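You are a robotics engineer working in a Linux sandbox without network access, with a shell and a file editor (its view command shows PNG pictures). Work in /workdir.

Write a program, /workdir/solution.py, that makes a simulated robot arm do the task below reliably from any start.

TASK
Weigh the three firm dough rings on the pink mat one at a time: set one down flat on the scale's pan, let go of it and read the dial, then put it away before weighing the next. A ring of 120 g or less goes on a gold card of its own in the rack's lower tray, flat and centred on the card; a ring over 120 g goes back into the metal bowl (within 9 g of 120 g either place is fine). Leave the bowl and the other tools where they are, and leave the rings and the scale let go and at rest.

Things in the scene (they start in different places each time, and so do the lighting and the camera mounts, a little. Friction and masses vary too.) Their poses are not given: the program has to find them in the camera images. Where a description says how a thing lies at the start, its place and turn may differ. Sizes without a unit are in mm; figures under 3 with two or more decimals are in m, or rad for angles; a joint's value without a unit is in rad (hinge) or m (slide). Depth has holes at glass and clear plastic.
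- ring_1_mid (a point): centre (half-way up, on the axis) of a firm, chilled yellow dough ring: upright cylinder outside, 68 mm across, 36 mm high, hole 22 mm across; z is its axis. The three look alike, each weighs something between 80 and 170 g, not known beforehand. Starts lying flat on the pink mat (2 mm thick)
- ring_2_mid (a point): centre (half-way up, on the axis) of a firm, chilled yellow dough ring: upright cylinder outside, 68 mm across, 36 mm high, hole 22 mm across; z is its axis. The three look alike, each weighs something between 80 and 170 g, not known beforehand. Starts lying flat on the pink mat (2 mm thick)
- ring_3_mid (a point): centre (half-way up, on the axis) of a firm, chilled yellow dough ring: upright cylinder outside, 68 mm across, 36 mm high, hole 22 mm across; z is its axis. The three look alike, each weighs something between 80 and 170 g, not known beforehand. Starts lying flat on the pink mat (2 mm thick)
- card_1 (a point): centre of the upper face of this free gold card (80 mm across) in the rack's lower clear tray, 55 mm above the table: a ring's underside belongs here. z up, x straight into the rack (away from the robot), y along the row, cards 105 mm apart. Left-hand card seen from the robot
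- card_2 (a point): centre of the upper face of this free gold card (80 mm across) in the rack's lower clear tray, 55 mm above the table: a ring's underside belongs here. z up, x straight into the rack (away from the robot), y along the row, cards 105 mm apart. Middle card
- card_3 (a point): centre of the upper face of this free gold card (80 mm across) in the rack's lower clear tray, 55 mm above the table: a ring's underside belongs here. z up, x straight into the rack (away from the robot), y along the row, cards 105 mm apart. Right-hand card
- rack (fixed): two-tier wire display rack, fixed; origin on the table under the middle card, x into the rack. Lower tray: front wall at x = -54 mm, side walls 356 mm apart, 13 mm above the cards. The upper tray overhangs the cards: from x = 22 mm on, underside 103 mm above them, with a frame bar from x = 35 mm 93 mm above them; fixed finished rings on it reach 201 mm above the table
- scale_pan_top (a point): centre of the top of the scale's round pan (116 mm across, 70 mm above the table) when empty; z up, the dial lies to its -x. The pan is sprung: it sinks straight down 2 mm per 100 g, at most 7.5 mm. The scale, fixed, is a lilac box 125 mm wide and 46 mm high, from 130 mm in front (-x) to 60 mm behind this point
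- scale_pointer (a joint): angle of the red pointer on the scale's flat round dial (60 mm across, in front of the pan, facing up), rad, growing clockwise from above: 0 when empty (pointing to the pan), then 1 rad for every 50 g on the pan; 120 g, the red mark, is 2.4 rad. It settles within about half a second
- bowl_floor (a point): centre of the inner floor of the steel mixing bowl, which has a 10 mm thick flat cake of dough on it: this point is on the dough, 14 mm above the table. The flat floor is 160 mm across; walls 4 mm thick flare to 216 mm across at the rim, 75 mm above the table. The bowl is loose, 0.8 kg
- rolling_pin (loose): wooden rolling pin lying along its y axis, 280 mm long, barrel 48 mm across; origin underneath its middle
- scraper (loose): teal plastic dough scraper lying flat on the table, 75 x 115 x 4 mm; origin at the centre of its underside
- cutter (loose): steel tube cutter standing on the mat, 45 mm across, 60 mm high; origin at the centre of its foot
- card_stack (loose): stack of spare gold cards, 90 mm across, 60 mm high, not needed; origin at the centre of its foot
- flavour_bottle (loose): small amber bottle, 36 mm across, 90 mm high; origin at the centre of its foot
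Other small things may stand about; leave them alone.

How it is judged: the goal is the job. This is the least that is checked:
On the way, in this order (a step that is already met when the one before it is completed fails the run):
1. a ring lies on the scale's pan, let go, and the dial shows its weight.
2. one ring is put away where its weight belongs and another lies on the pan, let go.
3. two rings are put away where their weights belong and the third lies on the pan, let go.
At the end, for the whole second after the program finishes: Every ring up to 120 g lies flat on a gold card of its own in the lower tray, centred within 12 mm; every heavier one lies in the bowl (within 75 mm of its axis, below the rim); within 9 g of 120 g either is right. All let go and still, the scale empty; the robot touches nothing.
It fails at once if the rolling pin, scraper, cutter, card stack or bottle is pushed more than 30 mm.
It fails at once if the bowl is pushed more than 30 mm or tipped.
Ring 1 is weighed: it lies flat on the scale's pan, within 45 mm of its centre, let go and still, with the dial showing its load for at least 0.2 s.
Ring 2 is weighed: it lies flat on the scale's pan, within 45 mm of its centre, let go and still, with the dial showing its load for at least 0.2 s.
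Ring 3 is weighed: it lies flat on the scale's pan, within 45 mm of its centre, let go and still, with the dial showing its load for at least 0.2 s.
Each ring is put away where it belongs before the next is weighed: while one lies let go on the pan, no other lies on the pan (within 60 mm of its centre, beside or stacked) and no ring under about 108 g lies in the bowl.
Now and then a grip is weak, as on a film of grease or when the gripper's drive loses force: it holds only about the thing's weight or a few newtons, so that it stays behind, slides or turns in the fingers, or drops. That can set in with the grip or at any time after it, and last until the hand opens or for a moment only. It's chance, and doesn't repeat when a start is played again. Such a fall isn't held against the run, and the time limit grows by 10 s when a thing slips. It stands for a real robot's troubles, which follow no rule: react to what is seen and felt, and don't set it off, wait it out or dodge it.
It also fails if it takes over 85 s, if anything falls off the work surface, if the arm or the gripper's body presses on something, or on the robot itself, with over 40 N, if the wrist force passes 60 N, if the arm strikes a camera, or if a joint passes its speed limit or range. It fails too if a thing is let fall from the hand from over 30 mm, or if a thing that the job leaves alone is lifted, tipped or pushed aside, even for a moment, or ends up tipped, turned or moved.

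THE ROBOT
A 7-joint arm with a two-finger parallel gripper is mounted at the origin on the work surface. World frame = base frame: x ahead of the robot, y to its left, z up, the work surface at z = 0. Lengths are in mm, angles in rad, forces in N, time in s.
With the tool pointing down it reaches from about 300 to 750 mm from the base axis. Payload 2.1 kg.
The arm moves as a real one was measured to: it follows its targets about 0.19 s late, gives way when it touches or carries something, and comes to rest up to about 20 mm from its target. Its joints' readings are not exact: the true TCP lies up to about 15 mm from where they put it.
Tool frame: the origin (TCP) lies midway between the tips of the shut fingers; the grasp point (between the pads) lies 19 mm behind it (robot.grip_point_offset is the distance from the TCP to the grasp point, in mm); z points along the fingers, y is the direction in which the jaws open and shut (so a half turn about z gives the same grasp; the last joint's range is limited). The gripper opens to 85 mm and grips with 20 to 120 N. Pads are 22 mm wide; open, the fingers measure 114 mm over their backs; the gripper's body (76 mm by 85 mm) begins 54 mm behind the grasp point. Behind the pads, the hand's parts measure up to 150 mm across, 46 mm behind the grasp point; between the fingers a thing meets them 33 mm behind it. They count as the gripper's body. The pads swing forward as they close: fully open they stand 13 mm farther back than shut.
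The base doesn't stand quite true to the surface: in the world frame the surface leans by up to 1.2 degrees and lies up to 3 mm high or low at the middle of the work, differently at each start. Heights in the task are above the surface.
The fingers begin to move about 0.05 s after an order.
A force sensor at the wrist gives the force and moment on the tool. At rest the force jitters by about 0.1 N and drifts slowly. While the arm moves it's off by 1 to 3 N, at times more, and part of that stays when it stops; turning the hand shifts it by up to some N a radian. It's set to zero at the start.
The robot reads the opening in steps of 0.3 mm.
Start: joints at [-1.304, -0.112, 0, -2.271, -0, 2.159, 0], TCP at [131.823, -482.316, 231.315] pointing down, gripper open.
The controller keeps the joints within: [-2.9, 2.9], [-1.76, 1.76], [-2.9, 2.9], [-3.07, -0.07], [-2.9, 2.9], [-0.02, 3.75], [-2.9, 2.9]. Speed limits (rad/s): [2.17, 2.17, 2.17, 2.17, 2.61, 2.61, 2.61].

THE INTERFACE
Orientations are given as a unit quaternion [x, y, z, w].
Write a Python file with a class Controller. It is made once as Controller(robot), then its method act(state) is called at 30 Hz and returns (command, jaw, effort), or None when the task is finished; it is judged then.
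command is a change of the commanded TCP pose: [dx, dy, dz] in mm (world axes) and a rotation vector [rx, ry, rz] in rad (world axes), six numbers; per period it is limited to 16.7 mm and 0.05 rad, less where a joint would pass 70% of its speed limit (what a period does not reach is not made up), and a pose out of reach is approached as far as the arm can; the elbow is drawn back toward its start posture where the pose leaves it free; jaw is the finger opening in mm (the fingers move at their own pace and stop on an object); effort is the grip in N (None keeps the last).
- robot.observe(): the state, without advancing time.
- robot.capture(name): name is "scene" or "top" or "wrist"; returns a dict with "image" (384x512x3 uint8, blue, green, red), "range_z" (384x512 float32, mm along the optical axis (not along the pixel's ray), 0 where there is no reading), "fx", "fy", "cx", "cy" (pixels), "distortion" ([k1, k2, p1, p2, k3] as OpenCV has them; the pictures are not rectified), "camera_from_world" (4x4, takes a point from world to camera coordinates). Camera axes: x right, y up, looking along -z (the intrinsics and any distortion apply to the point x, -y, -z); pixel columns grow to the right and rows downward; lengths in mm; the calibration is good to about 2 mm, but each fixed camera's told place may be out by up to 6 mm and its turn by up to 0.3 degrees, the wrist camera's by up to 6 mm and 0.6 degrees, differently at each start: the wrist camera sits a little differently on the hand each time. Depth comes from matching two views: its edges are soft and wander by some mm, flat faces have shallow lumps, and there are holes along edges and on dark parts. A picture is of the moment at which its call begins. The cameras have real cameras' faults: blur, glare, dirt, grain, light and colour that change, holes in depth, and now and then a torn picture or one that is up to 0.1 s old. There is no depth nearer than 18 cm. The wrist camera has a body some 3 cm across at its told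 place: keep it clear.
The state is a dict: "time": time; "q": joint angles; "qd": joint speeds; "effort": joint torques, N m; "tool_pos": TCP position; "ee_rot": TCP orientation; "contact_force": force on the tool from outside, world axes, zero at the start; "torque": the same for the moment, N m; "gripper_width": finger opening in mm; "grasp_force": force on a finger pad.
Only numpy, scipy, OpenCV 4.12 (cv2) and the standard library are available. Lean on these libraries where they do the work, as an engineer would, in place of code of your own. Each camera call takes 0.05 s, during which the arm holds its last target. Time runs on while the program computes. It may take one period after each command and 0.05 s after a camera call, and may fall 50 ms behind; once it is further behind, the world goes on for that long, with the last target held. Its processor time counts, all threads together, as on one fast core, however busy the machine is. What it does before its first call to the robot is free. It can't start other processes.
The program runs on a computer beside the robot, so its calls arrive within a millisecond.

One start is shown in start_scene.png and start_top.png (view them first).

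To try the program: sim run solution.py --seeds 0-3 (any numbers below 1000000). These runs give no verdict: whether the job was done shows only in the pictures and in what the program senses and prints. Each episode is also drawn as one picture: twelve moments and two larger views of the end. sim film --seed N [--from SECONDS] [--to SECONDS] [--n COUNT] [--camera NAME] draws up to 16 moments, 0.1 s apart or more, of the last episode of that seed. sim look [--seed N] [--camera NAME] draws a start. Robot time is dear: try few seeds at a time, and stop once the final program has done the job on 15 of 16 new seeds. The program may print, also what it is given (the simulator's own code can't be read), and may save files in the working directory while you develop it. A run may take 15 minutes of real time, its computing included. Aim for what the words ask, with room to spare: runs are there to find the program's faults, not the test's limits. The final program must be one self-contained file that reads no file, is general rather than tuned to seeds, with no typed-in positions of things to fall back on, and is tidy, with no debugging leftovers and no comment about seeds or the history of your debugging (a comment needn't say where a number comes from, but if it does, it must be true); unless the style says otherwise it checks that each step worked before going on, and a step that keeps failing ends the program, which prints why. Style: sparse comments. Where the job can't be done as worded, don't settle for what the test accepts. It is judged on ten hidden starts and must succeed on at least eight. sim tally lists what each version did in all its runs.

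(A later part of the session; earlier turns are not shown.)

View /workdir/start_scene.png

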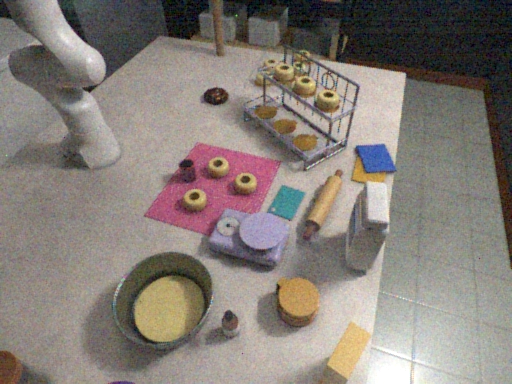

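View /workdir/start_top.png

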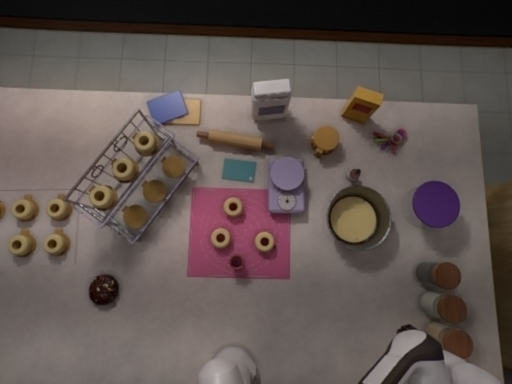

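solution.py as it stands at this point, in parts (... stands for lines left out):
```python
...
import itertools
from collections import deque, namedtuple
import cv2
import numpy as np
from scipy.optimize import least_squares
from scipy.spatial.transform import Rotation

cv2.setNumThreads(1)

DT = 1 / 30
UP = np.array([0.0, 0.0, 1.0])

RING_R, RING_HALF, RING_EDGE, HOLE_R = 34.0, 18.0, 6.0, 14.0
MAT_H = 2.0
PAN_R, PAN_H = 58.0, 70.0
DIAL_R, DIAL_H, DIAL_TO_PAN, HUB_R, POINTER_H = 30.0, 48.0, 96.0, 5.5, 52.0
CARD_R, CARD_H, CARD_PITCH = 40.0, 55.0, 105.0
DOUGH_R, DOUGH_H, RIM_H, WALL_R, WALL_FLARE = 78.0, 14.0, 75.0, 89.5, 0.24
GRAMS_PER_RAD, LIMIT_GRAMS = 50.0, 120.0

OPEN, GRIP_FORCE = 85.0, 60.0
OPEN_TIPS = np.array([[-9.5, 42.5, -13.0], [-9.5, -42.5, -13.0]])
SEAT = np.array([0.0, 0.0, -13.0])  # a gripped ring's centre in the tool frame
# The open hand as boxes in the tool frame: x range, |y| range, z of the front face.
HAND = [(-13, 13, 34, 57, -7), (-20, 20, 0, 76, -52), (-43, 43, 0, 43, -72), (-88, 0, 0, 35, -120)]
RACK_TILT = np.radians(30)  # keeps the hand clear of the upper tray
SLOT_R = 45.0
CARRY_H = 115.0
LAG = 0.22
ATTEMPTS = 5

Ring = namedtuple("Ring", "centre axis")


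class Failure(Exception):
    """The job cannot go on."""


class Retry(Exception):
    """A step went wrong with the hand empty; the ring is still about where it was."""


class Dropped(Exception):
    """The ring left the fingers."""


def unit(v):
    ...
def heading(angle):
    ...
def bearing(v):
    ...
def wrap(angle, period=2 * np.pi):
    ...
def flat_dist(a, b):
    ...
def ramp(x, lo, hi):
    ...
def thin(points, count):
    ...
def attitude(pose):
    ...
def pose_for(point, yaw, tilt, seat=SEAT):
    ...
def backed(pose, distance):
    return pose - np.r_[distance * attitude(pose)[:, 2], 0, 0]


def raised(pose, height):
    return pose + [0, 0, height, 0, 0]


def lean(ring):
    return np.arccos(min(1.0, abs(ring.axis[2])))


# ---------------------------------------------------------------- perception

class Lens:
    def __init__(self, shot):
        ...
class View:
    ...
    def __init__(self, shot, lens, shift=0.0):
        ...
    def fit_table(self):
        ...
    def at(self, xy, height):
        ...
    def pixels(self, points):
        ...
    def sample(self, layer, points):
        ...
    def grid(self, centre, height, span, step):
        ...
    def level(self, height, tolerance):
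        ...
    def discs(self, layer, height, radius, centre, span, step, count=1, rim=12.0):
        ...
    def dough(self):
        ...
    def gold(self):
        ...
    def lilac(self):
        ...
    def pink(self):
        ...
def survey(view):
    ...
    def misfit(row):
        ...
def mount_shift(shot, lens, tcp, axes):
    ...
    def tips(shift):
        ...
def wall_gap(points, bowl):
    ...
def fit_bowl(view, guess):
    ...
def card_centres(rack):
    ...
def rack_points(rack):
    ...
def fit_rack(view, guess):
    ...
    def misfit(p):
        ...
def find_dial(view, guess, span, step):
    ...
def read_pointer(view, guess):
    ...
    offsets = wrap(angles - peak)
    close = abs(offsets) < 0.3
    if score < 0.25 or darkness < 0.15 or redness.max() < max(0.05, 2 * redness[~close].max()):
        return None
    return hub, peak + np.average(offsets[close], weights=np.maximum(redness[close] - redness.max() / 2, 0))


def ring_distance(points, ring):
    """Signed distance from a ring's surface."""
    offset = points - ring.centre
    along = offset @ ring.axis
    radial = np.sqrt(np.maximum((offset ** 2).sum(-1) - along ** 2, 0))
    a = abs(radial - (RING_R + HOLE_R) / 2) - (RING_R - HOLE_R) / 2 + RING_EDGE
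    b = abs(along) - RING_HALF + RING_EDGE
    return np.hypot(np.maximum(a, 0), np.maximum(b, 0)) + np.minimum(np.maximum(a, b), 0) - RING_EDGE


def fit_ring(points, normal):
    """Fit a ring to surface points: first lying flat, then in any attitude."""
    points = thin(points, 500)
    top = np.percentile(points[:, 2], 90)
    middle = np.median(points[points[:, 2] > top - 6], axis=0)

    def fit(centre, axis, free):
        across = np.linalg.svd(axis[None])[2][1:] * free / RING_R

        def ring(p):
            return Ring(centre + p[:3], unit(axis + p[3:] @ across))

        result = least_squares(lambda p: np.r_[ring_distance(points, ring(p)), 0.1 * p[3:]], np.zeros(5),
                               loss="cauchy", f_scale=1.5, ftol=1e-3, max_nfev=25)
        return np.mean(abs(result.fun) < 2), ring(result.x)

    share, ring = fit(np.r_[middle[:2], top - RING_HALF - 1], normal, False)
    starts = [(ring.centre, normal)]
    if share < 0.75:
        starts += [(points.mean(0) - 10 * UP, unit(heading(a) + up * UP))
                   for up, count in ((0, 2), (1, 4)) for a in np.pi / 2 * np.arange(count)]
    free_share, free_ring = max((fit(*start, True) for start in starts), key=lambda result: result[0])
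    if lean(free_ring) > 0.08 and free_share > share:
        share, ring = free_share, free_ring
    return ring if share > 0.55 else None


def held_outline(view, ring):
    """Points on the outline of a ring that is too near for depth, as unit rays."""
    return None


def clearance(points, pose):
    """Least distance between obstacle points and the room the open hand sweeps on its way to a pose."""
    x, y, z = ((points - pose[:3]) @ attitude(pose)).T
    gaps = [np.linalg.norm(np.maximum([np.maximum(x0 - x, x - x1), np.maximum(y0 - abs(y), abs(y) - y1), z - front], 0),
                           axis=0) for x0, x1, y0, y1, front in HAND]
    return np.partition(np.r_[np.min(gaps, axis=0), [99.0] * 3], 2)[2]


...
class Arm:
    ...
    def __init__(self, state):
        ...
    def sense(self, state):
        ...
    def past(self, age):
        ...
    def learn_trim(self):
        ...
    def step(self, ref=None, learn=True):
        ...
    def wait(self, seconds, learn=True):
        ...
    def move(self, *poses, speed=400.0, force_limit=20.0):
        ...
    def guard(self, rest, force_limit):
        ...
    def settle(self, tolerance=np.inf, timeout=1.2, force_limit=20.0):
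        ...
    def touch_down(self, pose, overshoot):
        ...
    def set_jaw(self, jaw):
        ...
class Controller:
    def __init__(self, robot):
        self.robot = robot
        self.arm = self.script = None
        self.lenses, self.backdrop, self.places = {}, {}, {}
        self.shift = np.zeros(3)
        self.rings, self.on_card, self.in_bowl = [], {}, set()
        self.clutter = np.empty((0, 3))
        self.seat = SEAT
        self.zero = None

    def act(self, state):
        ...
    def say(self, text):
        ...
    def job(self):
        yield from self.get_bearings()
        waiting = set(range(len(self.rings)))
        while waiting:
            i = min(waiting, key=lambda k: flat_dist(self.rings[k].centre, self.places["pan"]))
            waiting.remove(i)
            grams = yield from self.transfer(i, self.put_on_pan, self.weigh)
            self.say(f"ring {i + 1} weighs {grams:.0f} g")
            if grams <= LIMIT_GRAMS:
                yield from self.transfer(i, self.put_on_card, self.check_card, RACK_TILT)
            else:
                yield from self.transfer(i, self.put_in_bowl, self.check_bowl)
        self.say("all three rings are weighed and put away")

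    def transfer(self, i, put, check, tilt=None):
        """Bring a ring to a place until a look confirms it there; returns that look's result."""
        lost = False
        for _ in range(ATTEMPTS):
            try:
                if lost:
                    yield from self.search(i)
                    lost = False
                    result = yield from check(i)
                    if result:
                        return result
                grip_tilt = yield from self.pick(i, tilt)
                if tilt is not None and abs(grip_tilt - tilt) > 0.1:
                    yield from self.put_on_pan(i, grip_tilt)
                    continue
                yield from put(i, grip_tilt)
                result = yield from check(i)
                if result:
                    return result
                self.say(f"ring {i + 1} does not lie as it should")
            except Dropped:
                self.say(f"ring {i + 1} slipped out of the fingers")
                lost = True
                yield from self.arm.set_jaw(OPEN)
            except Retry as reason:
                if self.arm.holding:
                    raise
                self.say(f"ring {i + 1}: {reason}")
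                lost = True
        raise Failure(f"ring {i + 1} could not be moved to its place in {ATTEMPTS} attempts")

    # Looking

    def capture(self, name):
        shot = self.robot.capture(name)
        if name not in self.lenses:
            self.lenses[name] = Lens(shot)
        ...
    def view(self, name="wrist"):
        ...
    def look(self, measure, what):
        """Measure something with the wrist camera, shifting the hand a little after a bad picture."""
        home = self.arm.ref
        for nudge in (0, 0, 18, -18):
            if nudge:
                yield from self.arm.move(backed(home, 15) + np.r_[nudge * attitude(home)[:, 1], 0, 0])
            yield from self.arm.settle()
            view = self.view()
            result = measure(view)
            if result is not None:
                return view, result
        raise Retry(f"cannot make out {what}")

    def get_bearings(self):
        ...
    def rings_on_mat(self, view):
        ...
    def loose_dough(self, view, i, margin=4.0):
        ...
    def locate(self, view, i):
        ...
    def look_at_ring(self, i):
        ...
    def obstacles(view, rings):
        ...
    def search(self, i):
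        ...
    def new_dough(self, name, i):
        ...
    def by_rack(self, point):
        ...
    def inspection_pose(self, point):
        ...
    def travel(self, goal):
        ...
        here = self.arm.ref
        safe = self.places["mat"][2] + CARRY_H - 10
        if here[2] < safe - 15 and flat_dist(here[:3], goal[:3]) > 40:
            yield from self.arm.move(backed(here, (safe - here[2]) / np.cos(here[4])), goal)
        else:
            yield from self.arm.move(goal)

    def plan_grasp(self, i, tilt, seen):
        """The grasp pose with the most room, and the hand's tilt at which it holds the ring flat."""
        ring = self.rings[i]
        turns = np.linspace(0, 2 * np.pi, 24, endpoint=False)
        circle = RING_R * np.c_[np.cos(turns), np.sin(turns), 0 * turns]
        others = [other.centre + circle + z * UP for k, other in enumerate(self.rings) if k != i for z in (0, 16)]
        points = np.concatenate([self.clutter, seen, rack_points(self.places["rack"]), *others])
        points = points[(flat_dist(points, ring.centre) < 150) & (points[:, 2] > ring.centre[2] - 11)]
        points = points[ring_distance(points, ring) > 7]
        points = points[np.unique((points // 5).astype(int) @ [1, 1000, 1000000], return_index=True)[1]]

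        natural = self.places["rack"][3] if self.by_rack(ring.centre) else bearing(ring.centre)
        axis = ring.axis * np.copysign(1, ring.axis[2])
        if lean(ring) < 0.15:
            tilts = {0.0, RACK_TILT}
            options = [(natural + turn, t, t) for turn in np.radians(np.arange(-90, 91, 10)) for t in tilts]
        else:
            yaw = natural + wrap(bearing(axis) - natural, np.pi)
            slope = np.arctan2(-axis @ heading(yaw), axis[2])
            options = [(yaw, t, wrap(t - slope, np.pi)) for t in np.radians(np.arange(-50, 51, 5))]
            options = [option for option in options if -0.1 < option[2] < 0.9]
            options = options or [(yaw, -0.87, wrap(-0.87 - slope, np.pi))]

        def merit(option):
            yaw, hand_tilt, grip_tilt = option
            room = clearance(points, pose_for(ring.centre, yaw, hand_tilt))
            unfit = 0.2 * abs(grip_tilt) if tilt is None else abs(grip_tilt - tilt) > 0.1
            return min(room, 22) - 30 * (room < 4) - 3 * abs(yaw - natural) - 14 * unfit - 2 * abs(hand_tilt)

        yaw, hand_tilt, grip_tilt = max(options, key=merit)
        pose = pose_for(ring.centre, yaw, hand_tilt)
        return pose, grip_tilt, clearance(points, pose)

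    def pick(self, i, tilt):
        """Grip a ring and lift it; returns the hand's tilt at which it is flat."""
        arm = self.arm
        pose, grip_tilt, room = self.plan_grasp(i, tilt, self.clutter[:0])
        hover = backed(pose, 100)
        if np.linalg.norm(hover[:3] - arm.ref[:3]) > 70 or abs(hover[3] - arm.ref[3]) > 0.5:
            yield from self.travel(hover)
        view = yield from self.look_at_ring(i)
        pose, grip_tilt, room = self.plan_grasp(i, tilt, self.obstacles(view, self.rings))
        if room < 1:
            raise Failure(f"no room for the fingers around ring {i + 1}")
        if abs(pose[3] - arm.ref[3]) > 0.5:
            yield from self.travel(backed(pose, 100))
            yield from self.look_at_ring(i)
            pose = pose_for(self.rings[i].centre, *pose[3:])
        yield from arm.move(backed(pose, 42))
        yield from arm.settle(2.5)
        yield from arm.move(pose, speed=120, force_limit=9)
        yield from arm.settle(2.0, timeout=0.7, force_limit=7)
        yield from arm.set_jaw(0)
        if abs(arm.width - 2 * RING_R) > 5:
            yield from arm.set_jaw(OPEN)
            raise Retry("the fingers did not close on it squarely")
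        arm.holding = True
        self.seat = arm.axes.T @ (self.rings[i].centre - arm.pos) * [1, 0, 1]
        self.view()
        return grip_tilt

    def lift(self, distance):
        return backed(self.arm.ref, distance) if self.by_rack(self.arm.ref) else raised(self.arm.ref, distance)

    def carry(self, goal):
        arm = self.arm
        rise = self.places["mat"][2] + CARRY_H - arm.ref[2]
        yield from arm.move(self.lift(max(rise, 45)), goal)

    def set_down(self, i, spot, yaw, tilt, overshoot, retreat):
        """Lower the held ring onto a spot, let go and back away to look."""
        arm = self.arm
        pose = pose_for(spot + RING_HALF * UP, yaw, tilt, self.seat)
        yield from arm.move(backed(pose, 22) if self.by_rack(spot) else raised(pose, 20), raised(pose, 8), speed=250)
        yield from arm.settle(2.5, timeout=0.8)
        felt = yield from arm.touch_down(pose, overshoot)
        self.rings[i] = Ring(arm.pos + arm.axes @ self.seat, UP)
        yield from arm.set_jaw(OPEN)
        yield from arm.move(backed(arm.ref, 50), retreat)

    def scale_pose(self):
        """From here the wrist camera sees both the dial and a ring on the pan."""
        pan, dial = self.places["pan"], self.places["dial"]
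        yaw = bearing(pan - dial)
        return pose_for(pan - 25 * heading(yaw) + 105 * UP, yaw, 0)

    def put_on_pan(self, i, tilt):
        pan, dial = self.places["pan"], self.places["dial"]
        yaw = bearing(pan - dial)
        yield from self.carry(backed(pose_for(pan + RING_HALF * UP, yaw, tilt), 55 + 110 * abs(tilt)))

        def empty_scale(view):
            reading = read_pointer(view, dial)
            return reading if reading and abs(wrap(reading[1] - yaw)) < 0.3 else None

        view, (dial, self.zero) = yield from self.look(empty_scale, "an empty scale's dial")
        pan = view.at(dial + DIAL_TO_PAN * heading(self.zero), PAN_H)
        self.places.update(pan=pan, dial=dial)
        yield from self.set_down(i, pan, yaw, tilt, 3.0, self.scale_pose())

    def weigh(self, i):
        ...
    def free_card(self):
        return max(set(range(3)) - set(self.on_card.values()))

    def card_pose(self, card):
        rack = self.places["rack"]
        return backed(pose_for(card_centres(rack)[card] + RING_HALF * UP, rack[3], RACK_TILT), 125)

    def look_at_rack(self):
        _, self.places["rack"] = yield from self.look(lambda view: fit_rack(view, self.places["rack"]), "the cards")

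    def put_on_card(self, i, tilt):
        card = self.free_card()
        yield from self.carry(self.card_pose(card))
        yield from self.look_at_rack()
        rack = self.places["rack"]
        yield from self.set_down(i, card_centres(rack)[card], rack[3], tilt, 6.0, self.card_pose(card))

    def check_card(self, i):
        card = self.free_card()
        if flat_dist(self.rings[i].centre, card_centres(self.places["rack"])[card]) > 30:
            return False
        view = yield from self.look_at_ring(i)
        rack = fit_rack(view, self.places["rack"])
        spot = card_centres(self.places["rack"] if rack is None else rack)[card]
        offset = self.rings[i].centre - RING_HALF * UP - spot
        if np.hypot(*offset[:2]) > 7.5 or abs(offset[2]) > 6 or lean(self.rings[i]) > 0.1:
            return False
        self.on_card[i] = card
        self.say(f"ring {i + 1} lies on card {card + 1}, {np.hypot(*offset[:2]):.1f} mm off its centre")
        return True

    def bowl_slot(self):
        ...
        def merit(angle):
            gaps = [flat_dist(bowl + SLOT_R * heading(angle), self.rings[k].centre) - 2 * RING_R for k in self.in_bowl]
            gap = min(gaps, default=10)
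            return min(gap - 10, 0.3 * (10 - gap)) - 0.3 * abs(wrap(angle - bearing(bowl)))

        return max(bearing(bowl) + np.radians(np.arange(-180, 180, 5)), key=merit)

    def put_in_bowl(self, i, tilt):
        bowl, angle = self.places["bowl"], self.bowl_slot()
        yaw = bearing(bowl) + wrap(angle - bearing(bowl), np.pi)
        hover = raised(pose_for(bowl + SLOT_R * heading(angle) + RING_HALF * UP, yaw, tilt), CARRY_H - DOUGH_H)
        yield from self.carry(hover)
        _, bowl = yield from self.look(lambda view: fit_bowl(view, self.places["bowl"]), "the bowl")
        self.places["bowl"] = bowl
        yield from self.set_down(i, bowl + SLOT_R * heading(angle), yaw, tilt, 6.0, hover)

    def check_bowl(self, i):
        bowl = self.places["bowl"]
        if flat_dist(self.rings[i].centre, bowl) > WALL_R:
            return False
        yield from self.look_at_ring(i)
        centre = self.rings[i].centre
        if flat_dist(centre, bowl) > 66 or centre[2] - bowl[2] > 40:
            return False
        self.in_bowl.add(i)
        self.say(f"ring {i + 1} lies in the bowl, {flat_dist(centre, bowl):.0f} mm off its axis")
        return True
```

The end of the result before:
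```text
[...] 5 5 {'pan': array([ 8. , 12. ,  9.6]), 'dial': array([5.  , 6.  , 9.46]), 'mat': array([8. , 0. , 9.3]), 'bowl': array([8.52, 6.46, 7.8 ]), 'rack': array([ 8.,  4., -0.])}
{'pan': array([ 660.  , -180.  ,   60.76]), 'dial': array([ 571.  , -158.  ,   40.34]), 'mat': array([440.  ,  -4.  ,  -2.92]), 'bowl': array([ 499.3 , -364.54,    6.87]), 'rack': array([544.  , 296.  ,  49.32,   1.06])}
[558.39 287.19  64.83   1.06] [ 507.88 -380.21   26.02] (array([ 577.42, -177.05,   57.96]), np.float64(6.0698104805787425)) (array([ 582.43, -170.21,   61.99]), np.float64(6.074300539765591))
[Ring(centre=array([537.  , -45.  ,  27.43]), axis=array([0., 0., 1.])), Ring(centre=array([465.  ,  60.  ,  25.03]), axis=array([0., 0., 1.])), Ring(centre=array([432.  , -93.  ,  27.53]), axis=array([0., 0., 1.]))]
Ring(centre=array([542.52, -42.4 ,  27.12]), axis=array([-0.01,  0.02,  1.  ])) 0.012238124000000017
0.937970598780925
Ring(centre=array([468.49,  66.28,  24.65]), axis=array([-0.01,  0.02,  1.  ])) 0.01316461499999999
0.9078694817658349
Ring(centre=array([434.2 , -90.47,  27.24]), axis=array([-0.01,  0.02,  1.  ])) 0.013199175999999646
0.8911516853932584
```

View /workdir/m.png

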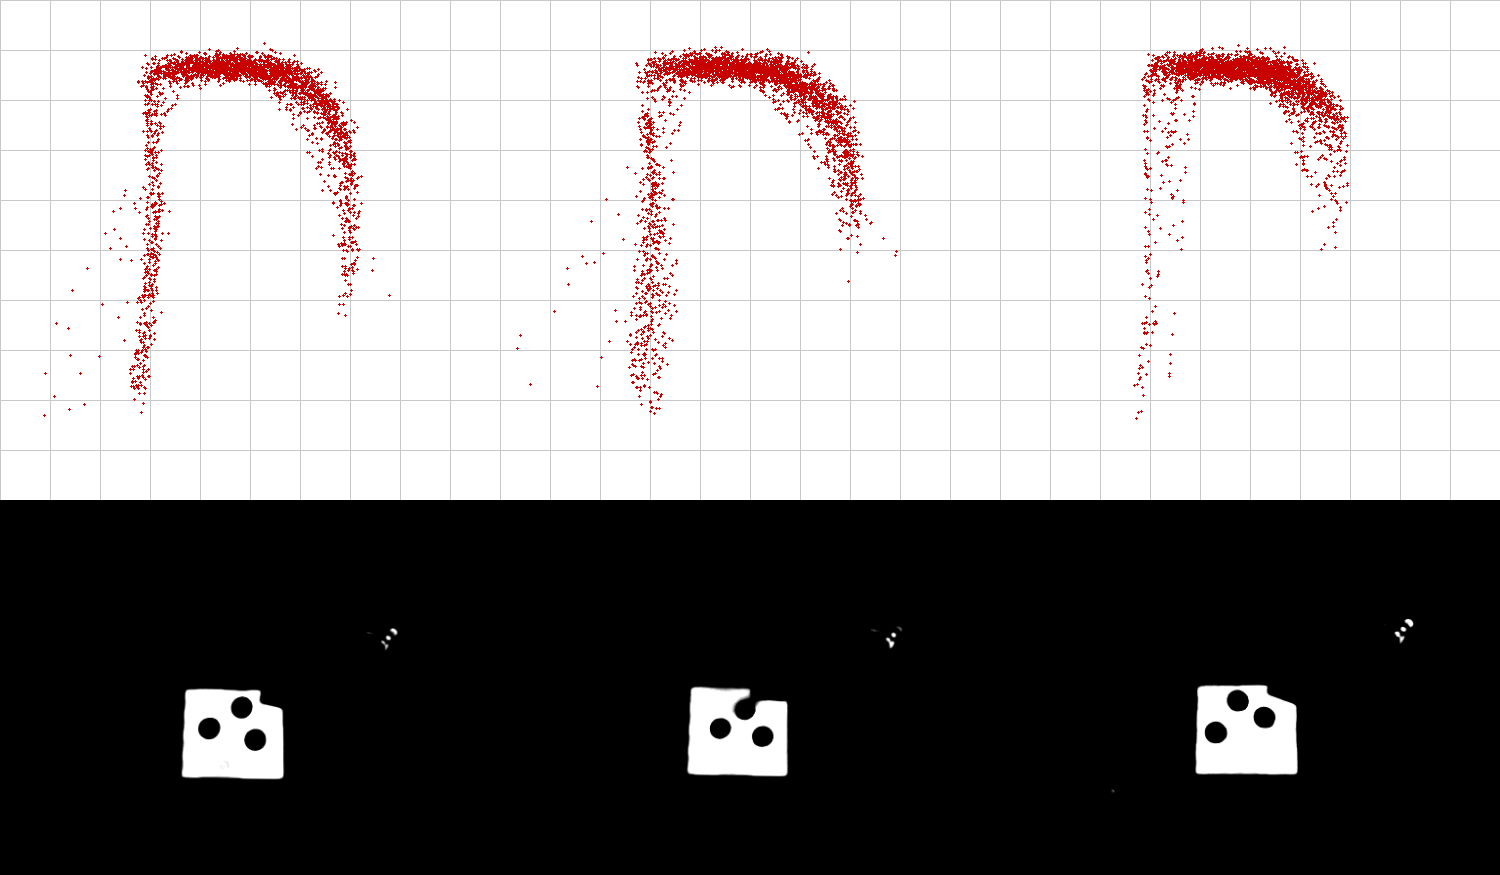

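```bash
cd /workdir; python3 - <<'E'
s=open('solution.py').read()
s=s.replace("RING_R, RING_HALF, RING_EDGE, HOLE_R = 34.0, 18.0, 6.0, 14.0","RING_R, RING_HALF = 34.0, 18.0\nRING_BULGE, RING_EDGE, HOLE_R = 34.7, 10.0, 15.0  # the ring's outline as the cameras show it")
a=s.index("    a = abs(radial - (RING_R"); b=s.index("def fit_ring")
s=s[:a]+'''    a, b = radial - RING_BULGE + RING_EDGE, abs(along) - RING_HALF + RING_EDGE
    solid = np.hypot(np.maximum(a, 0), np.maximum(b, 0)) + np.minimum(np.maximum(a, b), 0) - RING_EDGE
    return np.maximum(solid, HOLE_R - radial)


'''+s[b:]
open('solution.py','w').write(s)
E
cat > t.py <<'E'
import pickle,cv2,numpy as np,glob,time
from solution import *
S=[pickle.load(open(f,'rb')) for f in sorted(glob.glob('d/start*'))]
from scipy.signal import fftconvolve
for s in S[:2]:
    v=View(s['top'],Lens(s['top'])); L=v.pink()*v.level(2,12)
    print(v.discs(L,2,150,(400,0),600,4.,rim=60), survey(v)['mat'])
    for y in (0,40,80,120,160): print(y, v.discs(L,2,150,(444,y),0,4.,rim=60)[0][0],end='; ')
    g=v.grid((444,0),2,300,4.); cv2.imwrite('m.png',cv2.resize(v.sample(L,g)*255,None,fx=3,fy=3))
E
python3 t.py
```

View /workdir/m.png

```text
[(0.45098501443862915, array([444.        ,  96.        ,  -2.65149857]))] [440.          -4.          -2.91880346]
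0 0.37214842438697815; 40 0.3824540972709656; 80 0.43509483337402344; 120 0.40393176674842834; 160 0.19879718124866486; [(0.45911332964897156, array([444.        ,  76.        ,   7.69309838]))] [444.          -8.           6.81735963]
0 0.3736408054828644; 40 0.4294028878211975; 80 0.4575977325439453; 120 0.35969576239585876; 160 0.18070058524608612; 
[ WARN:0@0.712] global loadsave.cpp:1063 imwrite_ Unsupported depth image for selected encoder is fallbacked to CV_8U.
```

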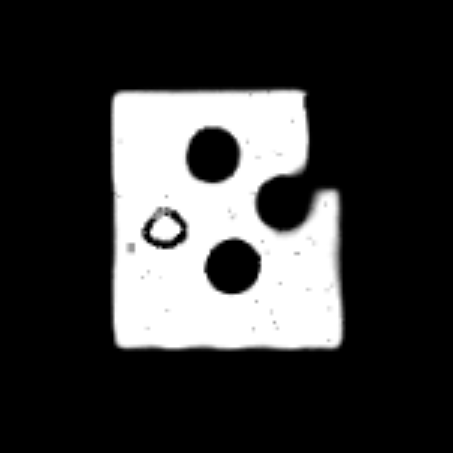

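```bash
cd /workdir; cat solution.py tail.py > dev.py; sim run dev.py --seeds 1
```

```text
seed 1: ran (8.07 s, 0.07 s of it while the program computed)
  peaks (forces smoothed over 0.04 s; joint_speed as a share of its limit): {'wrist_N': 12.02, 'joint_speed': 0.42}
  printed:
    r/1799222630_5006.pkl
      6.7 s  giving up: the table is not in view
seed 1 drawn, picture: /workdir/pics/film_16_1.png
1 run
```

```bash
cd /workdir; cat > lib.py <<'E'
import pickle,cv2,numpy as np,glob,time,sys,re
from solution import *
np.set_printoptions(precision=1,suppress=True,linewidth=220)
def load(k=-1):
    return pickle.load(open(sorted(glob.glob('r/*.pkl'))[k] if isinstance(k,int) else glob.glob('r/*%s.pkl'%k)[0],'rb'))
_L={}
def mk(c):
    key=(c['name'],c['fx'])
    if key not in _L: _L[key]=Lens(c)
    return View(c,_L[key],Rotation.from_quat(c['st']['ee_rot']).apply(c['shift']) if c['name']=='wrist' else 0.)
def trace(D,a,b,n=3):
    for st,ref,trim,jaw in D['log'][::n]:
        if a<=st['time']<=b: print('%.2f'%st['time'],ref[:3],np.degrees(ref[3:]),'err',st['tool_pos']-ref[:3],'trim',trim[:3],np.degrees(trim[3:]),'F',st['contact_force'],'w %.1f %.0f'%(st['gripper_width'],st['grasp_force']))
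def sheet(caps,f='m.png',cols=5,sc=.75):
    ims=[]
    for c in caps:
        im=cv2.resize(c['image'],None,fx=sc,fy=sc,interpolation=cv2.INTER_AREA); cv2.putText(im,'%.1f %s'%(c['st']['time'],' '.join([w for w in c['who'] if w not in('act','view','look','job','capture','transfer')][-2:])),(4,16),0,.5,(0,255,0),1); ims.append(im)
    while len(ims)%cols: ims.append(0*ims[0])
    cv2.imwrite(f,np.vstack([np.hstack(ims[i:i+cols]) for i in range(0,len(ims),cols)]))
E
python3 -c "
from lib import *
D=load(); trace(D,0,9); sheet(D['caps'])"
```

View /workdir/m.png

```text
0.00 [ 131.5 -480.3  226.5] [-74.7   0. ] err [-0.2 -0.3  0. ] trim [ 0. -0.  0.] [-0. -0.  0.] F [0. 0. 0.] w 85.3 0
0.42 [ 134.1 -476.5  226.4] [-74.1   0. ] err [-2.8 -4.1  0.1] trim [ 0.  0. -0.] [-0.1 -0.   0. ] F [-0.   0.1 -0.1] w 85.0 0
0.53 [ 139.7 -468.1  226.2] [-72.8   0. ] err [ -8.4 -12.2  -0.1] trim [0.1 0.  0. ] [-0.2 -0.1  0. ] F [-0.3  0.2  0.3] w 85.0 0
0.62 [ 148.3 -455.3  226. ] [-70.8   0. ] err [-15.7 -23.1  -1.2] trim [0.1 0.  0.2] [-0.3 -0.1  0. ] F [-0.8 -0.1 -0.2] w 85.0 0
0.72 [ 159.6 -438.3  225.7] [-68.1   0. ] err [-22.3 -34.8  -2.9] trim [0.1 0.1 0.5] [-0.3 -0.1  0. ] F [-1.  -0.9 -1.8] w 85.0 0
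0.82 [ 173.5 -417.6  225.2] [-64.9   0. ] err [-27.5 -45.7  -3.9] trim [0.  0.2 0.8] [-0.4 -0.1  0.1] F [-1.  -0.9 -0.6] w 85.0 0
0.93 [ 189.7 -393.4  224.8] [-61.1   0. ] err [-31.6 -55.3  -3.9] trim [-0.1  0.3  1. ] [-0.4 -0.1  0.1] F [-1.4 -0.7 -1.3] w 85.0 0
1.02 [ 207.8 -366.3  224.2] [-56.9   0. ] err [-35.  -63.3  -3. ] trim [-0.2  0.4  1.1] [-0.4 -0.2  0.1] F [-1.  -1.  -0.1] w 85.0 0
1.12 [ 227.5 -336.7  223.6] [-52.3   0. ] err [-37.1 -69.5  -1.9] trim [-0.3  0.5  1.2] [-0.4 -0.2  0.1] F [-1.3 -0.7 -0.6] w 85.0 0
1.23 [ 248.5 -305.4  223. ] [-47.4   0. ] err [-38.4 -74.   -0.9] trim [-0.4  0.5  1.2] [-0.5 -0.2  0.1] F [-1.1 -0.   0.2] w 85.0 0
1.32 [ 270.3 -272.8  222.4] [-42.4   0. ] err [-39.1 -76.8  -0.1] trim [-0.5  0.6  1.2] [-0.5 -0.2  0.1] F [0.8 0.1 0.9] w 85.0 0
1.43 [ 292.5 -239.6  221.7] [-37.2   0. ] err [-39.5 -77.9   0.4] trim [-0.7  0.7  1.3] [-0.5 -0.2  0.1] F [ 3.4  1.1 -1.1] w 85.0 0
1.52 [ 314.6 -206.5  221.1] [-32.   0.] err [-39.5 -77.3   0.7] trim [-0.7  0.7  1.3] [-0.5 -0.2  0.1] F [0.5 0.3 0.7] w 85.0 0
1.62 [ 336.3 -174.1  220.4] [-27.   0.] err [-39.6 -75.1   0.9] trim [-0.8  0.8  1.3] [-0.5 -0.2  0.1] F [-0.5  2.3 -1.6] w 85.0 0
1.73 [ 357.1 -143.   219.8] [-22.2   0. ] err [-39.6 -71.6   1.2] trim [-0.9  0.8  1.3] [-0.5 -0.2  0.1] F [-1.3  0.4 -0.2] w 85.0 0
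1.82 [ 376.6 -113.8  219.2] [-17.6   0. ] err [-39.7 -67.    1.6] trim [-0.9  0.9  1.3] [-0.5 -0.2  0.1] F [2.3 2.1 3. ] w 85.0 0
1.93 [394.4 -87.1 218.7] [-13.5   0. ] err [-41.8 -61.    0.9] trim [-0.9  0.9  1.3] [-0.5 -0.2  0.1] F [2.  0.9 0.3] w 85.0 0
2.02 [410.2 -63.5 218.3] [-9.8  0. ] err [-43.6 -55.    1.3] trim [-0.9  0.8  1.3] [-0.5 -0.2  0.1] F [-0.3  1.4 -0.9] w 85.0 0
2.12 [423.7 -43.3 217.9] [-6.6  0. ] err [-42.8 -48.9   2.6] trim [-0.8  0.8  1.3] [-0.4 -0.2  0.1] F [-0.4  3.6  0.2] w 85.0 0
2.23 [434.6 -27.  217.5] [-4.1  0. ] err [-39.5 -41.6   3.7] trim [-0.7  0.7  1.2] [-0.4 -0.2  0.1] F [ 2.9  2.7 -0.5] w 85.0 0
2.33 [442.7 -14.9 217.3] [-2.2  0. ] err [-34.4 -32.8   3.9] trim [-0.4  0.5  1.1] [-0.4 -0.2  0.1] F [1.1 1.9 0.8] w 85.0 0
2.42 [447.9  -7.2 217.1] [-1.  0.] err [-28.  -22.8   3.4] trim [-0.1  0.4  1. ] [-0.4 -0.2  0.1] F [0.4 1.1 0.2] w 85.0 0
2.52 [450.   -4.1 217.1] [-0.5  0. ] err [-21.  -13.    2.6] trim [0.3 0.1 0.9] [-0.4 -0.2  0.2] F [0.1 2.8 1.1] w 85.0 0
2.62 [450.   -4.  217.1] [-0.5  0. ] err [-14.3  -4.8   1.4] trim [ 1.1 -0.4  0.8] [-0.3 -0.2  0.2] F [0.9 2.2 0.7] w 85.0 0
2.73 [450.   -4.  217.1] [-0.5  0. ] err [-10.2  -0.6   0.2] trim [ 2.4 -0.8  0.7] [-0.3 -0.2  0.2] F [0.8 1.1 0.3] w 85.0 0
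2.83 [450.   -4.  217.1] [-0.5  0. ] err [-7.9 -0.1 -0.6] trim [ 4.  -1.   0.8] [-0.3 -0.2  0.2] F [0.4 1.4 0.1] w 85.0 0
2.92 [450.   -4.  217.1] [-0.5  0. ] err [-6.4 -1.3 -0.7] trim [ 5.5 -0.8  0.9] [-0.3 -0.3  0.2] F [-0.   1.2  0.2] w 85.0 0
3.02 [450.   -4.  217.1] [-0.5  0. ] err [-4.9 -2.3 -0.6] trim [ 6.7 -0.4  1.1] [-0.4 -0.3  0.2] F [0.3 0.8 0. ] w 85.0 0
3.12 [450.   -4.  217.1] [-0.5  0. ] err [-3.5 -2.6 -0.3] trim [7.6 0.2 1.1] [-0.4 -0.3  0.1] F [0.3 1.  0.3] w 85.0 0
3.23 [450.   -4.  217.1] [-0.5  0. ] err [-2.2 -2.2 -0.1] trim [8.1 0.7 1.2] [-0.4 -0.3  0. ] F [ 0.6  1.2 -0.2] w 85.0 0
3.38 [454.3  -5.9 212.1] [-0.7  0. ] err [-5.1  0.7  4.9] trim [8.4 1.  1.2] [-0.4 -0.4 -0.1] F [ 0.2  1.2 -0.2] w 85.0 0
3.48 [466.2 -11.1 198.3] [-1.3  0. ] err [-16.1   6.3  18.5] trim [8.5 1.2 1.2] [-0.5 -0.4 -0.2] F [0.1 1.5 0.3] w 85.0 0
3.58 [483.6 -18.7 178.2] [-2.  0.] err [-29.7  12.3  36.1] trim [8.4 1.3 1.1] [-0.5 -0.4 -0.2] F [-0.7  1.6  0.1] w 85.0 0
3.67 [502.8 -27.1 155.9] [-2.9  0. ] err [-40.6  16.2  50.6] trim [8.3 1.6 0.8] [-0.4 -0.3 -0.3] F [-1.1  1.9  0.1] w 85.0 0
3.77 [520.3 -34.7 135.6] [-3.7  0. ] err [-45.2  16.8  56.5] trim [8.2 1.8 0.6] [-0.4 -0.3 -0.3] F [0.1 2.4 0.8] w 85.0 0
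3.88 [532.5 -40.  121.5] [-4.3  0. ] err [-41.4  13.9  51.2] trim [8.1 2.2 0.4] [-0.4 -0.2 -0.3] F [-0.7  1.6 -1.2] w 85.0 0
3.98 [537.  -42.  116.3] [-4.5  0. ] err [-29.7   8.2  34.7] trim [8.2 2.5 0.2] [-0.3 -0.2 -0.4] F [-0.9  1.6 -2.4] w 85.0 0
4.08 [537.  -42.  116.2] [-4.5  0. ] err [-16.1   2.5  14.7] trim [8.4 2.9 0.2] [-0.3 -0.1 -0.4] F [ 0.9  1.2 -0.9] w 85.0 0
4.17 [537.  -42.  116.2] [-4.5  0. ] err [-7.5  0.1  0.8] trim [9.1 3.2 0.5] [-0.3 -0.1 -0.4] F [ 1.2  0.5 -1.1] w 85.0 0
4.28 [537.  -42.  116.2] [-4.5  0. ] err [-2.7  0.3 -5.1] trim [9.9 3.2 1.3] [-0.4 -0.2 -0.5] F [ 1.2  1.  -1. ] w 85.0 0
4.38 [537.  -42.  116.2] [-4.5  0. ] err [ 0.8  1.5 -4.9] trim [10.   3.   2.4] [-0.5 -0.3 -0.5] F [0.8 1.1 0.2] w 85.0 0
4.47 [537.  -42.  116.2] [-4.5  0. ] err [ 3.6  2.9 -2.9] trim [9.5 2.4 3.2] [-0.6 -0.3 -0.5] F [0.6 1.3 0.1] w 85.0 0
4.58 [537.  -42.  116.2] [-4.5  0. ] err [ 5.3  3.5 -1.7] trim [8.4 1.7 3.7] [-0.7 -0.3 -0.5] F [0.8 1.2 0.3] w 85.0 0
4.72 [537.2 -41.9 113.2] [-5.  0.] err [5.4 2.6 1.4] trim [7.2 1.  4. ] [-0.8 -0.3 -0.5] F [0.4 1.1 0.1] w 85.0 0
4.83 [538.3 -41.7  99. ] [-7.3  0. ] err [ 4.2  1.4 15.5] trim [6.  0.6 4.3] [-0.8 -0.3 -0.5] F [ 0.4  1.4 -0.1] w 85.0 0
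4.92 [539.7 -41.3  79.1] [-10.5   0. ] err [ 2.4 -0.1 34.8] trim [5.3 0.4 4.3] [-0.8 -0.3 -0.5] F [0.2 1.2 0.4] w 85.0 0
5.03 [541.  -40.9  62.2] [-13.3   0. ] err [ 0.9 -1.3 46.3] trim [5.  0.4 4.2] [-0.8 -0.3 -0.5] F [0.2 0.4 1.7] w 85.0 0
5.12 [541.4 -40.8  55.7] [-14.3   0. ] err [ 0.  -1.5 39.1] trim [4.8 0.5 4.2] [-0.8 -0.3 -0.5] F [0.8 0.3 1.3] w 85.0 0
5.22 [541.4 -40.8  55.7] [-14.3   0. ] err [-0.8 -0.7 21.5] trim [4.8 0.5 4.1] [-0.8 -0.3 -0.5] F [ 0.6  2.2 -0.4] w 85.0 0
5.33 [541.4 -40.8  55.7] [-14.3   0. ] err [-1.9  0.2  7.5] trim [4.9 0.5 4. ] [-0.8 -0.3 -0.6] F [-0.5  0.8 -0.7] w 85.0 0
5.42 [541.4 -40.8  55.7] [-14.3   0. ] err [-2.5  0.5  0.9] trim [5.2 0.4 3.8] [-0.8 -0.4 -0.6] F [ 0.4  0.8 -1.5] w 85.0 0
5.53 [541.4 -40.8  55.4] [-14.3   0. ] err [-2.2  0.1  0.4] trim [5.7 0.3 3.8] [-0.8 -0.4 -0.7] F [0.6 0.9 0.5] w 85.0 0
5.62 [541.4 -40.8  49.9] [-14.3   0. ] err [-1.3 -0.3  6.2] trim [6.1 0.4 3.8] [-0.8 -0.5 -0.7] F [0.2 1.2 0.1] w 85.0 0
5.72 [541.4 -40.8  39.7] [-14.3   0. ] err [-0.7 -0.6 16.6] trim [6.3 0.5 3.7] [-0.8 -0.6 -0.7] F [0.2 1.1 0. ] w 85.0 0
5.83 [541.4 -40.8  27.8] [-14.3   0. ] err [ 0.4 -0.9 27.3] trim [6.3 0.6 3.5] [-0.7 -0.6 -0.7] F [0.2 1.  0.7] w 85.0 0
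5.92 [541.4 -40.8  18.2] [-14.3   0. ] err [ 1.3 -0.8 31.5] trim [6.1 0.8 3.2] [-0.7 -0.6 -0.7] F [-0.1  1.4  0.1] w 85.0 0
6.03 [541.4 -40.8  13.8] [-14.3   0. ] err [ 1.2 -0.5 25.9] trim [5.8 0.9 2.9] [-0.7 -0.5 -0.7] F [0.7 0.9 0.5] w 85.0 0
6.12 [541.4 -40.8  13.7] [-14.3   0. ] err [ 0.1 -0.1 14.3] trim [5.7 1.  2.5] [-0.7 -0.5 -0.7] F [ 0.6  1.5 -0.5] w 85.0 0
6.22 [541.4 -40.8  13.7] [-14.3   0. ] err [-1.3  0.1  5.4] trim [5.9 0.9 2. ] [-0.6 -0.5 -0.6] F [ 0.1  1.8 -0.4] w 85.0 0
6.33 [541.4 -40.8  13.7] [-14.3   0. ] err [-2.1  0.1  1.2] trim [6.3 0.9 1.7] [-0.6 -0.6 -0.6] F [ 0.   1.  -0.9] w 85.0 0
6.42 [541.4 -40.8  13.7] [-14.3   0. ] err [-1.9 -0.   0.6] trim [6.6 0.9 1.6] [-0.6 -0.6 -0.6] F [0.5 1.2 0.4] w 85.0 0
6.53 [541.4 -40.8  13.7] [-14.3   0. ] err [-1.3 -0.1  0.8] trim [6.6 0.9 1.6] [-0.6 -0.6 -0.6] F [0.5 0.9 0.1] w 79.4 0
6.62 [541.4 -40.8  13.7] [-14.3   0. ] err [-0.3 -0.2  1.8] trim [6.6 0.9 1.6] [-0.6 -0.6 -0.6] F [-0.8  1.1 -1.2] w 66.6 69
6.72 [541.4 -40.8  13.7] [-14.3   0. ] err [ 1.4 -0.4  3.5] trim [6.6 0.9 1.6] [-0.6 -0.6 -0.6] F [-0.1  0.7 -0.7] w 66.6 67
```

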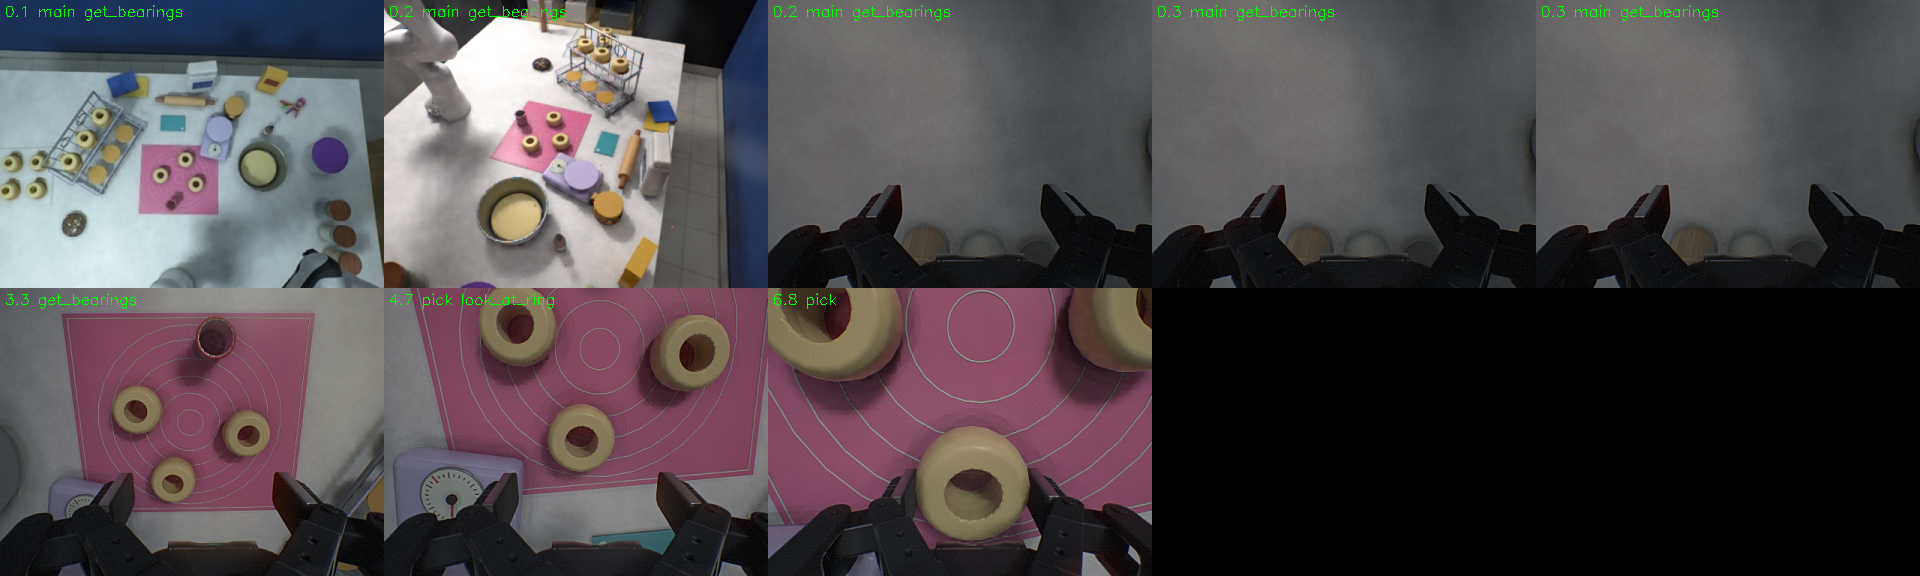

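```bash
cd /workdir; python3 - <<'E'
s=open('solution.py').read()
def rep(a,b):
    global s
    assert s.count(a)==1,(s.count(a),a); s=s.replace(a,b)
def between(a,b,new):
    global s
    i=s.index(a); j=s.index(b,i); s=s[:i]+new+s[j:]
rep('def ring_distance(points, ring):','def ring_distance(points, ring, hole=HOLE_R):')
rep('np.maximum(solid, HOLE_R - radial)','np.maximum(solid, hole - radial)')
between('def held_outline','def clearance','''def fit_held(view, tcp, axes, seat, tilt):
    """Seat and tilt of the ring in the fingers, from its outline; it is too near for depth."""
    mask = cv2.morphologyEx(((view.dough() > 0.5) & ~view.seen).astype(np.uint8), cv2.MORPH_OPEN, np.ones((7, 7)))
    outlines = cv2.findContours(mask, cv2.RETR_EXTERNAL, cv2.CHAIN_APPROX_NONE)[0]
    outline = max(outlines, key=cv2.contourArea, default=None)
    if outline is None or cv2.contourArea(outline) < 4000:
        return None
    u, v = thin(outline[:, 0], 100).astype(int).T
    rays = view.lens.rays[v, u] @ view.axes.T @ axes
    rays /= np.linalg.norm(rays, axis=1, keepdims=True)
    eye = axes.T @ (view.eye - tcp)

    def misfit(p):
        ring = Ring(seat + p[:3], np.array([np.sin(tilt + p[3] / RING_R), 0, -np.cos(tilt + p[3] / RING_R)]))
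        reach = (rays @ (ring.centre - eye))[:, None] + np.arange(-30, 31, 3)
        return np.r_[ring_distance(eye + reach[..., None] * rays[:, None], ring, -99).min(1), 0.15 * p]

    p = np.zeros(4)
    for scale in (5, 1):
        fit = least_squares(misfit, p, loss="cauchy", f_scale=scale, ftol=1e-3, max_nfev=15)
        p = fit.x
    return ((seat + p[:3]) * [1, 0, 1], tilt + p[3] / RING_R) if np.mean(abs(fit.fun) < 1.5) > 0.5 else None


''')
between('    def transfer(','    # Looking','''    def transfer(self, i, put, check, tilt=None):
        """Bring a ring to a place until a look confirms it there; returns that look's result."""
        arm, lost = self.arm, False
        for _ in range(ATTEMPTS):
            try:
                result = None
                if lost:
                    yield from self.search(i)
                    lost = False
                    result = yield from check(i)
                if not result:
                    if not arm.holding:
                        yield from self.pick(i, tilt)
                    if tilt is not None and not -0.2 < self.grip_tilt - tilt < 0.35:
                        self.say(f"ring {i + 1} needs a new grip; setting it on the pan")
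                        yield from self.put_on_pan(i)
                        continue
                    yield from put(i)
                    result = yield from check(i)
                if result:
                    return result
                self.say(f"ring {i + 1} does not lie as it should")
            except Dropped:
                self.say(f"ring {i + 1} slipped out of the fingers")
                lost = True
                yield from arm.set_jaw(OPEN)
            except Retry as reason:
                self.say(f"ring {i + 1}: {reason}")
                lost = not arm.holding
        raise Failure(f"ring {i + 1} could not be moved to its place in {ATTEMPTS} attempts")

''')
rep('"""A step went wrong with the hand empty; the ring is still about where it was."""','"""A step went wrong and may be tried again."""')
rep("        self.seat = SEAT\n        self.zero = None\n","        self.seat, self.grip_tilt = SEAT, 0.0  # the held ring: its centre, and the hand's tilt at which it is flat\n")
rep('''        """Grip a ring and lift it; returns the hand's tilt at which it is flat."""\n''','')
rep('''        self.view()
        return grip_tilt
''','''        self.grip_tilt = grip_tilt

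    def check_grip(self, view):
        """Take note if the ring has slid or turned in the fingers."""
        held = fit_held(view, self.arm.pos, self.arm.axes, self.seat, self.grip_tilt)
        if held is None:
            return
        slide, turn = np.linalg.norm(held[0] - self.seat), held[1] - self.grip_tilt
        if slide > 5 or abs(turn) > 0.25:
            self.say(f"the ring has slid {slide:.0f} mm and turned {np.degrees(turn):.0f} deg in the fingers")
            self.seat, self.grip_tilt = held
''')
between('    def lift(','    def scale_pose','''    def carry(self, goal):
        arm = self.arm
        rise = self.places["mat"][2] + CARRY_H - arm.ref[2]
        if flat_dist(arm.ref, goal) < 40:
            yield from arm.move(goal)
        elif self.by_rack(arm.ref):
            yield from arm.move(backed(arm.ref, 90), goal)
        else:
            yield from arm.move(raised(arm.ref, max(rise, 40)), goal)

    def set_down(self, i, spot, yaw, tilts, overshoot, retreat):
        """Lower the held ring onto a spot, let go and back away to look."""
        arm = self.arm
        tilt = np.clip(self.grip_tilt, *tilts)
        askew = abs(self.grip_tilt - tilt)
        height = RING_HALF + (RING_R - RING_HALF / 2) * np.sin(askew)
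        pose = pose_for(spot + height * UP, yaw, tilt, self.seat)
        yield from arm.move(backed(raised(pose, 8), 18), raised(pose, 8), speed=250, force_limit=10)
        yield from arm.settle(2.5, timeout=0.8, force_limit=10)
        yield from arm.touch_down(pose, overshoot)
        self.rings[i] = Ring(arm.pos + arm.axes @ self.seat, UP)
        yield from arm.set_jaw(OPEN)
        yield from arm.move(backed(arm.ref, 50), retreat)

''')
rep('def put_on_pan(self, i, tilt):\n        pan, dial = self.places["pan"], self.places["dial"]\n','def put_on_pan(self, i):\n        pan, dial, tilt = self.places["pan"], self.places["dial"], np.clip(self.grip_tilt, *PAN_TILTS)\n')
rep('view, (dial, self.zero) =','view, (dial, yaw) =')
rep('heading(self.zero), PAN_H)','heading(yaw), PAN_H)')
rep('        yield from self.set_down(i, pan, yaw, tilt, 3.0','        self.check_grip(view)\n        yield from self.set_down(i, pan, yaw, PAN_TILTS, 3.0')
between('    def look_at_rack','    def check_card','''    def put_on_card(self, i):
        card = self.free_card()
        yield from self.carry(self.card_pose(card))
        view, rack = yield from self.look(lambda view: fit_rack(view, self.places["rack"]), "the cards")
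        self.places["rack"] = rack
        self.check_grip(view)
        if not fits_rack(self.grip_tilt):
            raise Retry("it is held too crookedly for the rack")
        yield from self.set_down(i, card_centres(rack)[card], rack[3], RACK_TILTS, 6.0, self.card_pose(card))

''')
rep("if tilt is not None and not -0.2 < self.grip_tilt - tilt < 0.35:","if for_rack and not fits_rack(self.grip_tilt):")
rep("def transfer(self, i, put, check, tilt=None)","def transfer(self, i, put, check, for_rack=False)")
rep("self.pick(i, tilt)","self.pick(i, for_rack)")
rep("self.check_card, RACK_TILT)","self.check_card, for_rack=True)")
rep("def pick(self, i, tilt)","def pick(self, i, for_rack)")
s=s.replace("plan_grasp(i, tilt,","plan_grasp(i, for_rack,").replace("plan_grasp(self, i, tilt,","plan_grasp(self, i, for_rack,")
rep("unfit = 0.2 * abs(grip_tilt) if tilt is None else abs(grip_tilt - tilt) > 0.1","unfit = abs(grip_tilt - RACK_TILT) > 0.06 if for_rack else 0.4 * abs(grip_tilt)")
rep("def lean(ring):","def fits_rack(grip_tilt):\n    return RACK_TILTS[0] - 0.2 < grip_tilt < RACK_TILTS[1] + 0.2\n\n\ndef lean(ring):")
rep("SLOT_R = 45.0","RACK_TILTS, PAN_TILTS, BOWL_TILTS = (0.48, 0.75), (-0.2, 0.9), (-0.1, 0.1)\nSLOT_R = 45.0")
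between("    def put_in_bowl","    def check_bowl",'''    def put_in_bowl(self, i):
        bowl, angle = self.places["bowl"], self.bowl_slot()
        yaw = bearing(bowl) + wrap(angle - bearing(bowl), np.pi)
        hover = raised(pose_for(bowl + SLOT_R * heading(angle) + RING_HALF * UP, yaw, 0), CARRY_H - DOUGH_H)
        yield from self.carry(hover)
        view, bowl = yield from self.look(lambda view: fit_bowl(view, self.places["bowl"]), "the bowl")
        self.places["bowl"] = bowl
        self.check_grip(view)
        yield from self.set_down(i, bowl + SLOT_R * heading(angle), yaw, BOWL_TILTS, 6.0, hover)

''')
open('solution.py','w').write(s)
E
python3 -c "
from lib import *
D=load(); c=D['caps'][-1]; v0=mk(D['caps'][-2]); r=v0.fit_table(); View.fit_table=lambda s:r; v=mk(c); A=Rotation.from_quat(c['st']['ee_rot']).as_matrix()
t=time.process_time()
for seat,tilt in ((c['seat'],0),(c['seat']+[8,0,-10],.3)): print(c['seat'],fit_held(v,c['st']['tool_pos'],A,seat,tilt))
print(time.process_time()-t)"
cat solution.py tail.py > dev.py; sim run dev.py --seeds 1
```

```text
[-1.4 -0.  -9.5] (array([ 1.6, -0. , -3.8]), np.float64(-0.07539598985971194))
[-1.4 -0.  -9.5] (array([ 1.7, -0. , -4.1]), np.float64(-0.025689455597047828))
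0.04116291700000008
seed 1: ran (43.14 s, 0.14 s of it while the program computed)
  peaks (forces smoothed over 0.04 s; joint_speed as a share of its limit): {'wrist_N': 12.16, 'joint_speed': 0.68}
  printed:
    r/1799222703_5919.pkl
      8.7 s  the ring has slid 6 mm and turned 2 deg in the fingers
     25.5 s  ring 1 does not lie as it should
     29.8 s  ring 1: cannot make out the ring
     33.7 s  ring 1: cannot make out the ring
     37.7 s  ring 1: cannot make out the ring
     41.7 s  ring 1: cannot make out the ring
     41.7 s  giving up: ring 1 could not be moved to its place in 5 attempts
seed 1 drawn, picture: /workdir/pics/film_17_1.png
1 run
```

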